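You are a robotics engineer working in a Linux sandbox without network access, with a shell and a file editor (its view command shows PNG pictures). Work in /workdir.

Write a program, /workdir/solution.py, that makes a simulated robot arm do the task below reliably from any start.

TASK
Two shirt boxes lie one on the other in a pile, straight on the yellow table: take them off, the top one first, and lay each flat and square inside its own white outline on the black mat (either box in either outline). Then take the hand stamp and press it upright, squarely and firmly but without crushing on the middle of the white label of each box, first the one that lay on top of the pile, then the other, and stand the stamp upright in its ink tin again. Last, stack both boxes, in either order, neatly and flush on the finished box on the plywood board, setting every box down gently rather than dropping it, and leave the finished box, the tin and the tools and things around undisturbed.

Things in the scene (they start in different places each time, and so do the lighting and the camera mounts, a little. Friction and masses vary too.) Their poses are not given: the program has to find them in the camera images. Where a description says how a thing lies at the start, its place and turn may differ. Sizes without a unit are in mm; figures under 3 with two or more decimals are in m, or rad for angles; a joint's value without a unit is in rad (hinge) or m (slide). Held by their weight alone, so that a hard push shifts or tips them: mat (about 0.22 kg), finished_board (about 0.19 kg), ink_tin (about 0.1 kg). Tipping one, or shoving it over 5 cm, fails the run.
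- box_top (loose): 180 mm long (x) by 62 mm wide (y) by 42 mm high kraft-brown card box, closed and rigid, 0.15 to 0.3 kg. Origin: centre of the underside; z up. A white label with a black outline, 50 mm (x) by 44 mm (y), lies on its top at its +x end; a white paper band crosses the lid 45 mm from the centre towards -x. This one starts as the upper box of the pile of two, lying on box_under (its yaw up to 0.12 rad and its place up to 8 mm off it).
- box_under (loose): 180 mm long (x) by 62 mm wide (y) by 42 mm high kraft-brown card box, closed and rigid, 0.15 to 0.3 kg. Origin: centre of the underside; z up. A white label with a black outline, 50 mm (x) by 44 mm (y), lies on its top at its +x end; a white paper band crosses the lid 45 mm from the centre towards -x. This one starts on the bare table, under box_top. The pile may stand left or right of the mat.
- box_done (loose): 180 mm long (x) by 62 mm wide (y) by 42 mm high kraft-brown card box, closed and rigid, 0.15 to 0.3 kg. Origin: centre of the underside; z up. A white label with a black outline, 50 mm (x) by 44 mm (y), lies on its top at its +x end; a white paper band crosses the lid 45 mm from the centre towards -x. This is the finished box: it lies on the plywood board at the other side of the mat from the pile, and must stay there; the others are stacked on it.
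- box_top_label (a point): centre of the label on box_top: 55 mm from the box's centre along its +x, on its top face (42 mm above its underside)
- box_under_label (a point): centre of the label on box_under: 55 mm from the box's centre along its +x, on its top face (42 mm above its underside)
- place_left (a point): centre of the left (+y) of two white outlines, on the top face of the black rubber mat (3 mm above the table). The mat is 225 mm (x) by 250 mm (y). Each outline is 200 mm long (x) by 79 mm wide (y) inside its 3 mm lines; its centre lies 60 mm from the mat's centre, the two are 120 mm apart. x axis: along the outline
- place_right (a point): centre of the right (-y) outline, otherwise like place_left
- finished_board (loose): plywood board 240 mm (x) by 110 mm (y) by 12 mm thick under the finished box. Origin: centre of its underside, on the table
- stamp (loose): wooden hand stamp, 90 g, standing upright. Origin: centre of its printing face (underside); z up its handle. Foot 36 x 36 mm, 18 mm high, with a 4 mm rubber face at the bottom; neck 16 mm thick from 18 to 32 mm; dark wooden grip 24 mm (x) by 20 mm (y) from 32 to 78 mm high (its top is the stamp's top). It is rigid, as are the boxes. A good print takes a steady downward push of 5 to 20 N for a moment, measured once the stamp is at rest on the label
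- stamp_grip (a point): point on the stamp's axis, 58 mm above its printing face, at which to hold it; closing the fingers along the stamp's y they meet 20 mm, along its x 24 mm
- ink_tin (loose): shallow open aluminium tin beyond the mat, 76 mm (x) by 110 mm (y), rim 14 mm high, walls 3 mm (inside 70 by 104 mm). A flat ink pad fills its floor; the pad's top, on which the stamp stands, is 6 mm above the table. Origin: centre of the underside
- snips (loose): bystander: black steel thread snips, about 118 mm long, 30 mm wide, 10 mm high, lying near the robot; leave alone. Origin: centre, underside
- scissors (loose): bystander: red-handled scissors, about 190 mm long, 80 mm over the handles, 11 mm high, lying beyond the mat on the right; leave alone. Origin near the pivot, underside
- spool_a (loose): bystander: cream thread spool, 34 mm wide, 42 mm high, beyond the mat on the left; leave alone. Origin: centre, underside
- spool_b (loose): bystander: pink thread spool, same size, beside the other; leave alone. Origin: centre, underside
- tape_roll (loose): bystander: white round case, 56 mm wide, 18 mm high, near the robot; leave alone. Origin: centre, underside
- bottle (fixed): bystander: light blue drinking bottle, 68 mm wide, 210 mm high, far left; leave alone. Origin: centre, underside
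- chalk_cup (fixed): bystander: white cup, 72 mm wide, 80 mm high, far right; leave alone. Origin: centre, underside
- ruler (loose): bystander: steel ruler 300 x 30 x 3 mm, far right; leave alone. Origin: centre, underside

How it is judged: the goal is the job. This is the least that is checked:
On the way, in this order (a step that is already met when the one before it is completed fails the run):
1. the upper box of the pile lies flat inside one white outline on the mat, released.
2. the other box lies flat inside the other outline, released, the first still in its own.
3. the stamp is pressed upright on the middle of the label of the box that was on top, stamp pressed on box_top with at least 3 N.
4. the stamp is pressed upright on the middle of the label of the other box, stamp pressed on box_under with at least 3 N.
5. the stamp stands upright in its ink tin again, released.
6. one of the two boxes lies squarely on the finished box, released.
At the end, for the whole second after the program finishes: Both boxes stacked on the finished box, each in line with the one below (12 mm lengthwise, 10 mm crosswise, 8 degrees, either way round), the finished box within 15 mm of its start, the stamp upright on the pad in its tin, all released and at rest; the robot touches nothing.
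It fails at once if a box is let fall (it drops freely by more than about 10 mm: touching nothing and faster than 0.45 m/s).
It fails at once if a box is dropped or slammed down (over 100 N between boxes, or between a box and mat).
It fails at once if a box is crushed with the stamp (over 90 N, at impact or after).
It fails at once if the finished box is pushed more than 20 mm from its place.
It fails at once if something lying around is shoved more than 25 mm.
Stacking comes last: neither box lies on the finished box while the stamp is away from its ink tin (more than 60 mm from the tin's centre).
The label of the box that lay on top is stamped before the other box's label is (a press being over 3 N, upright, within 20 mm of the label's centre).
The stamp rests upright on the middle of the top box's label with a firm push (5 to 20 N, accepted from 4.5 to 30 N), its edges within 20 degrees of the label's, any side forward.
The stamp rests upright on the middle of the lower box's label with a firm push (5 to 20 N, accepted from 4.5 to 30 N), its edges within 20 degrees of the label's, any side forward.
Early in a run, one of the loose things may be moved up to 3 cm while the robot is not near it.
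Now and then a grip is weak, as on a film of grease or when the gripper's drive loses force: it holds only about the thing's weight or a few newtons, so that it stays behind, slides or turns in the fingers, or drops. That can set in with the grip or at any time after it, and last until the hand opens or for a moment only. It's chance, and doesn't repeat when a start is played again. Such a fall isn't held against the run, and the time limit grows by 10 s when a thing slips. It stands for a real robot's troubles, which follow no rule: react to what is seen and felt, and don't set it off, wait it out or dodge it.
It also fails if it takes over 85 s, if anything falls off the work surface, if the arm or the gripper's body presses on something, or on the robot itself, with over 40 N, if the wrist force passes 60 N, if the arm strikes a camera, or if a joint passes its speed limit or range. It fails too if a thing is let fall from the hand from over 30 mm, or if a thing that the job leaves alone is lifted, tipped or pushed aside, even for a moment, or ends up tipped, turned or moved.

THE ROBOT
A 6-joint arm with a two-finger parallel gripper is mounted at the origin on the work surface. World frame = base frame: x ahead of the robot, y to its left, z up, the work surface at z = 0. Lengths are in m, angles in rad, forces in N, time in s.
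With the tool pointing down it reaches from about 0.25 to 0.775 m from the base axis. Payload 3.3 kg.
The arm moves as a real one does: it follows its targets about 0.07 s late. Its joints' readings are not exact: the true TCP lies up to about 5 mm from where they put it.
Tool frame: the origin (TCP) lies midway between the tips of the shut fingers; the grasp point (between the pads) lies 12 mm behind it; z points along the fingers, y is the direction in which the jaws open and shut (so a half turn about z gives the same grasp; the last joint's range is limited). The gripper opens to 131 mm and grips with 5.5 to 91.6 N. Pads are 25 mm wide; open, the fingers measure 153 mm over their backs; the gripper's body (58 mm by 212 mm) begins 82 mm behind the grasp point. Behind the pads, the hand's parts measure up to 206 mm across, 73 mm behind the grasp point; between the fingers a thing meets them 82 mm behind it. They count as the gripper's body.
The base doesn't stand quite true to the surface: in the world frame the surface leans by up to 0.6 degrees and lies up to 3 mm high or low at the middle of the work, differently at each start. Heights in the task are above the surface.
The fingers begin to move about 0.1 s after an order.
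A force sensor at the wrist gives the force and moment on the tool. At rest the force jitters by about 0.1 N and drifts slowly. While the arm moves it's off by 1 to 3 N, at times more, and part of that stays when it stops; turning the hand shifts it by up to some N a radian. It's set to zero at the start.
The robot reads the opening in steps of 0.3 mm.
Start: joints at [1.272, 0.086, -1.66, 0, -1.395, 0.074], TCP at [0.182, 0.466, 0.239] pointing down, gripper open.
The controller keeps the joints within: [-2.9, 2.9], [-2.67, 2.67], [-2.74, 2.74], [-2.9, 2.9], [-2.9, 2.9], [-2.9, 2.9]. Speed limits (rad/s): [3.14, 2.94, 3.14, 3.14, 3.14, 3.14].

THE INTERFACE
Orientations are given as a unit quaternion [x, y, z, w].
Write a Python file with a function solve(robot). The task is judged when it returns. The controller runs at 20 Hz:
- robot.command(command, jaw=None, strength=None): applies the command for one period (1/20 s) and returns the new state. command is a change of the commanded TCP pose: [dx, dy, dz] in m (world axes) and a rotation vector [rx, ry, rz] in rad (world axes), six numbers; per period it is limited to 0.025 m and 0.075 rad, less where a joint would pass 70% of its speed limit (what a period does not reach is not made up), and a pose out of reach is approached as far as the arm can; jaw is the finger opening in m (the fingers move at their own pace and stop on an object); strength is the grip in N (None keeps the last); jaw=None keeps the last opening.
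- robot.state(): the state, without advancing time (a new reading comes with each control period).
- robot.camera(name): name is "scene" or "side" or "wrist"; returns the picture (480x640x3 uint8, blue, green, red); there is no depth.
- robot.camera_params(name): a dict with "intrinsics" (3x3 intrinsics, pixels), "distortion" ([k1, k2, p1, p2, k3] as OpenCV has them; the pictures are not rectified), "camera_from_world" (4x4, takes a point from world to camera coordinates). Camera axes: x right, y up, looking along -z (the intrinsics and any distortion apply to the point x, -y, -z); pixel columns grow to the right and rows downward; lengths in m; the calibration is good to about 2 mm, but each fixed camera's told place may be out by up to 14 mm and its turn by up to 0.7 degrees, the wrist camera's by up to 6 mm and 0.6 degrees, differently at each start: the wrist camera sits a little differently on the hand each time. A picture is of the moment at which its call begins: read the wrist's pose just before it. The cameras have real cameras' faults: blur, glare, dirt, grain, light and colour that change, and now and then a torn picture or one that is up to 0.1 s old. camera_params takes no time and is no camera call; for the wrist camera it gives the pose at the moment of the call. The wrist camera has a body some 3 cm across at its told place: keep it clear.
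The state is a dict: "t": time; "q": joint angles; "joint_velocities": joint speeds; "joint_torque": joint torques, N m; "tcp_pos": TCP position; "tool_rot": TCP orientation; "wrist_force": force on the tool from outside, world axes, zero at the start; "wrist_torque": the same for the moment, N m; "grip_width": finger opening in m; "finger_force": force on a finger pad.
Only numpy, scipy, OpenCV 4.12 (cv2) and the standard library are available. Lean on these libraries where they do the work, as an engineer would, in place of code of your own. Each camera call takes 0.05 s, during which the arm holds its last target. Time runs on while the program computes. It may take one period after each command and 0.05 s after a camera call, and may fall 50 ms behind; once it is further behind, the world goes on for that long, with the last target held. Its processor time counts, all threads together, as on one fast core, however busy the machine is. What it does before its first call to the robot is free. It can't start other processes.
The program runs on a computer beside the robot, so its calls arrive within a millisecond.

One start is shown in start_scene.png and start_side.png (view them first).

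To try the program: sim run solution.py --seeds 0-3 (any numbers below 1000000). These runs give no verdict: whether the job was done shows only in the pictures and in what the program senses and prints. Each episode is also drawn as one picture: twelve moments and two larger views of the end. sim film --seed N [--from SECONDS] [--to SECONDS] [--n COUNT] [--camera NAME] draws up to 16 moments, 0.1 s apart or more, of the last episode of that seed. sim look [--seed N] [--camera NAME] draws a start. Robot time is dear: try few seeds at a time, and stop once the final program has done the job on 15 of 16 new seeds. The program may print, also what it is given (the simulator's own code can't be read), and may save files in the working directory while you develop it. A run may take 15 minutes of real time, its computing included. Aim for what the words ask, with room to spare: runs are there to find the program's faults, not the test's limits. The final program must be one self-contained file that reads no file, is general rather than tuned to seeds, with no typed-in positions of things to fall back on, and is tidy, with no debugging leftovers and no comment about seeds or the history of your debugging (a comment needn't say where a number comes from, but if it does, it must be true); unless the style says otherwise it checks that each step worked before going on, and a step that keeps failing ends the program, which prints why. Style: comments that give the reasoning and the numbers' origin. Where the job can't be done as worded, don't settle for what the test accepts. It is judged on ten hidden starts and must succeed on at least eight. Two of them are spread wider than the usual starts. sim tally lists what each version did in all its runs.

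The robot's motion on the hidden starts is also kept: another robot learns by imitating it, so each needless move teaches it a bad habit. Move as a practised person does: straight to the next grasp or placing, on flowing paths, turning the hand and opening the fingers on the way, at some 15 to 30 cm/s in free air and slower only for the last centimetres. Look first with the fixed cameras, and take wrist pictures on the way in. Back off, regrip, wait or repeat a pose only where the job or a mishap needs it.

View /workdir/start_scene.png

View /workdir/start_side.png

```bash
cd /workdir; ls -la; sim --help; sim run --help; sim film --help; sim look --help; nproc; python3 -V
```

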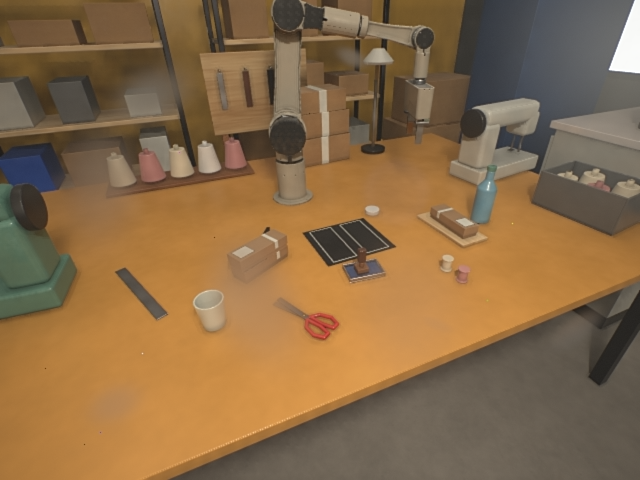

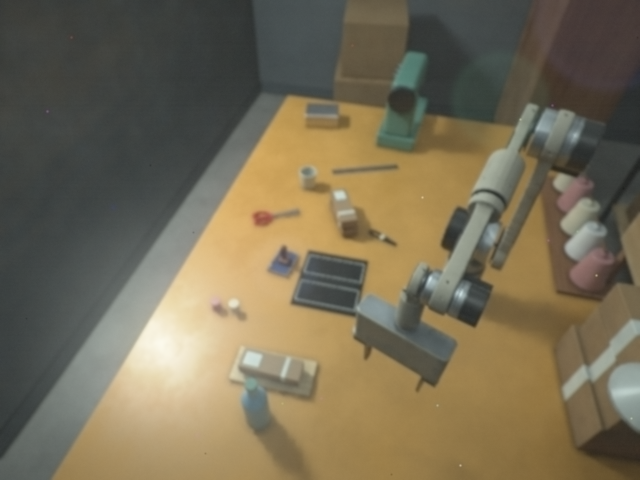

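```text
total 608
drwxr-xr-x  3 agent agent   4096 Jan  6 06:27 .
drwxr-xr-x 23 root  root    4096 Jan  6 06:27 ..
drwxr-xr-x  2 agent agent   4096 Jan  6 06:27 pics
-rw-r--r--  1 agent agent 314041 Jan  1  1970 start_scene.png
-rw-r--r--  1 agent agent 294876 Jan  1  1970 start_side.png
usage: sim [-h] {run,look,film,tally} ...

positional arguments:
  {run,look,film,tally}

options:
  -h, --help            show this help message and exit
usage: sim run [-h] [--seeds SEEDS] [--film] program

positional arguments:
  program

options:
  -h, --help     show this help message and exit
  --seeds SEEDS
  --film
usage: sim film [-h] [--seed SEED] [--from START] [--to STOP] [--n N]
                [--camera CAMERA]

options:
  -h, --help       show this help message and exit
  --seed SEED
  --from START
  --to STOP
  --n N
  --camera CAMERA
usage: sim look [-h] [--seed SEED] [--camera CAMERA]

options:
  -h, --help       show this help message and exit
  --seed SEED
  --camera CAMERA
4
Python 3.13.15
```

```bash
cd /workdir; mkdir -p dev; cat > dev/probe.py <<'E'
import numpy as np, cv2, pickle, os, time
def solve(robot):
    np.set_printoptions(precision=4,suppress=True)
    s=robot.state(); print(s)
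    out={}
    for c in ['scene','side','wrist']:
        p=robot.camera_params(c); print(c,p)
        out[c]=(robot.camera(c),p)
    out['s']=s
    n=len([f for f in os.listdir('/workdir/dev') if f.startswith('start')])
    pickle.dump(out,open('/workdir/dev/start%d_%d.pkl'%(n,os.getpid()),'wb'))
    print(os.getcwd(),n)
E
sim run dev/probe.py --seeds 0; ls dev pics; sim tally
```

```bash
cd /workdir; time sim look --seed 1; sim look --seed 1 --camera wrist; ls pics
```

```text
seed 0: ran (1.45 s)
  peaks (forces smoothed over 0.04 s; joint_speed as a share of its limit): {'wrist_N': 0.02, 'joint_speed': 0.0}
  printed:
    {'t': 0.0, 'q': array([ 1.272 ,  0.0865, -1.6608,  0.0001, -1.3952,  0.074 ]), 'joint_velocities': array([ 0.0003, -0.0003, -0.0011, -0.0003, -0.0002,  0.0001]), 'joint_torque': array([  0.0274, -28.5502,  19.0638,  -1.0256,  -0.0298,   0.0245]), 'tcp_pos': array([0.182 , 0.4654, 0.2381]), 'tool_rot': array([ 0.8259,  0.5638, -0.0004,  0.0002]), 'wrist_force': array([0., 0., 0.]), 'wrist_torque': array([-0.0001, -0.0009,  0.0005]), 'finger_force': 0.0, 'grip_width': 0.13131199999999998}
    scene {'intrinsics': array([[348.12,   0.  , 328.36],
           [  0.  , 348.12, 240.66],
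           [  0.  ,   0.  ,   1.  ]]), 'distortion': array([0., 0., 0., 0., 0.]), 'camera_from_world': array([[ 0.4168,  0.9089,  0.0123, -0.1744],
           [-0.4829,  0.2099,  0.8501,  0.1681],
           [ 0.7701, -0.3603,  0.5264, -1.4962],
           [ 0.    ,  0.    ,  0.    ,  1.    ]])}
    side {'intrinsics': array([[439.7733,   0.    , 319.5   ],
           [  0.    , 439.7733, 239.5   ],
           [  0.    ,   0.    ,   1.    ]]), 'distortion': array([-0.05,  0.06,  0.  ,  0.  ,  0.  ]), 'camera_from_world': array([[-0.9629, -0.2691,  0.0177,  0.4627],
           [ 0.2081, -0.7   ,  0.6832, -0.1781],
           [-0.1715,  0.6615,  0.7301, -1.4597],
           [ 0.    ,  0.    ,  0.    ,  1.    ]])}
    wrist {'intrinsics': array([[231.4122,   0.    , 322.0384],
           [  0.    , 231.5466, 243.1217],
           [  0.    ,   0.    ,   1.    ]]), 'distortion': array([0., 0., 0., 0., 0.]), 'camera_from_world': array([[ 0.931 , -0.365 , -0.0005, -0.0084],
           [ 0.3553,  0.9068, -0.2267, -0.456 ],
           [ 0.0832,  0.2109,  0.974 , -0.5395],
           [ 0.    ,  0.    ,  0.    ,  1.    ]])}
    /workdir 0
1 run
dev:
probe.py
start0_829.pkl

pics:
version 1, dev/probe.py: 1 runs, on seeds 0; peak wrist force 0 N, highest fall 0 mm, largest shift of a thing to be left alone 0 mm
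The program as it stands hasn't run.
```

```text
picture: /workdir/pics/look_1.png
picture: /workdir/pics/look_2.png
look_1.png
look_2.png

real	0m9.818s
user	0m0.055s
sys	0m0.013s
```

View /workdir/pics/look_1.png

View /workdir/pics/look_2.png

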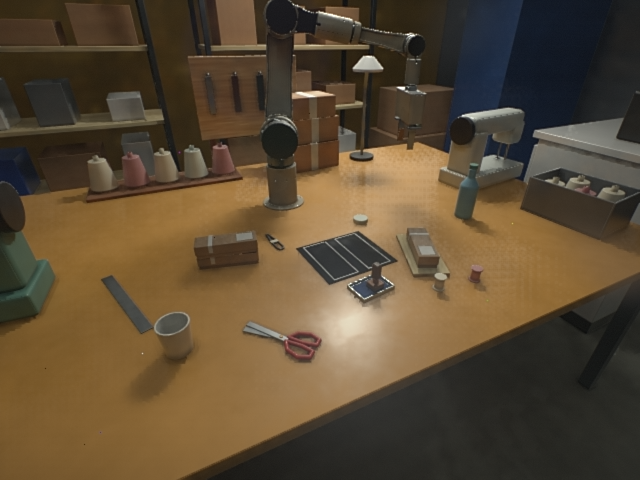

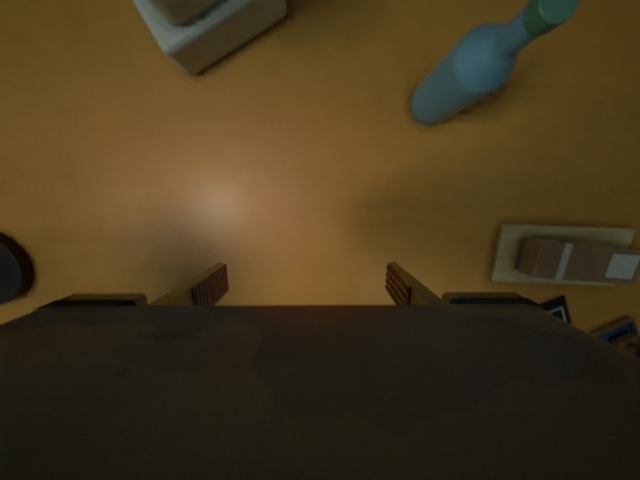

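```bash
cd /workdir; cat > dev/probe.py <<'E'
import numpy as np, cv2, pickle, os, time
def solve(robot):
    s=robot.state()
    out={}
    for c in ['scene','side','wrist']:
        p=robot.camera_params(c)
        out[c]=(robot.camera(c),p)
    out['s']=s
    fn='/workdir/dev/start_%d.pkl'%(time.time_ns()%10**12)
    pickle.dump(out,open(fn,'wb'))
    print(fn)
E
time sim run dev/probe.py --seeds 1-11 | tee dev/log0; ls dev
```

```text
seed 1: ran (1.45 s)
  peaks (forces smoothed over 0.04 s; joint_speed as a share of its limit): {'wrist_N': 0.03, 'joint_speed': 0.0}
  printed:
    /workdir/dev/start_946110206100.pkl
seed 2: ran (1.45 s)
  peaks (forces smoothed over 0.04 s; joint_speed as a share of its limit): {'wrist_N': 0.02, 'joint_speed': 0.0}
  printed:
    /workdir/dev/start_949320226221.pkl
seed 3: ran (1.45 s)
  peaks (forces smoothed over 0.04 s; joint_speed as a share of its limit): {'wrist_N': 0.03, 'joint_speed': 0.0}
  printed:
    /workdir/dev/start_949264605127.pkl
seed 4: ran (1.45 s)
  peaks (forces smoothed over 0.04 s; joint_speed as a share of its limit): {'wrist_N': 0.03, 'joint_speed': 0.0}
  printed:
    /workdir/dev/start_949380439033.pkl
seed 5: ran (1.45 s)
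  peaks (forces smoothed over 0.04 s; joint_speed as a share of its limit): {'wrist_N': 0.03, 'joint_speed': 0.0}
  printed:
    /workdir/dev/start_955901603507.pkl
seed 6: ran (1.45 s)
  peaks (forces smoothed over 0.04 s; joint_speed as a share of its limit): {'wrist_N': 0.02, 'joint_speed': 0.0}
  printed:
    /workdir/dev/start_961319931534.pkl
seed 7: ran (1.45 s)
  peaks (forces smoothed over 0.04 s; joint_speed as a share of its limit): {'wrist_N': 0.04, 'joint_speed': 0.0}
  printed:
    /workdir/dev/start_960435227845.pkl
seed 8: ran (1.45 s)
  peaks (forces smoothed over 0.04 s; joint_speed as a share of its limit): {'wrist_N': 0.02, 'joint_speed': 0.0}
  printed:
    /workdir/dev/start_962376546677.pkl
seed 9: ran (1.45 s)
  peaks (forces smoothed over 0.04 s; joint_speed as a share of its limit): {'wrist_N': 0.02, 'joint_speed': 0.0}
  printed:
    /workdir/dev/start_967885282835.pkl
seed 10: ran (1.45 s)
  peaks (forces smoothed over 0.04 s; joint_speed as a share of its limit): {'wrist_N': 0.02, 'joint_speed': 0.0}
  printed:
    /workdir/dev/start_972667227882.pkl
seed 11: ran (1.45 s)
  peaks (forces smoothed over 0.04 s; joint_speed as a share of its limit): {'wrist_N': 0.04, 'joint_speed': 0.0}
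  printed:
    /workdir/dev/start_971234900562.pkl
11 run
log0
probe.py
start0_829.pkl
start_946110206100.pkl
start_949264605127.pkl
start_949320226221.pkl
start_949380439033.pkl
start_955901603507.pkl
start_960435227845.pkl
start_961319931534.pkl
start_962376546677.pkl
start_967885282835.pkl
start_971234900562.pkl
start_972667227882.pkl

real	0m39.700s
user	0m0.058s
sys	0m0.041s
```

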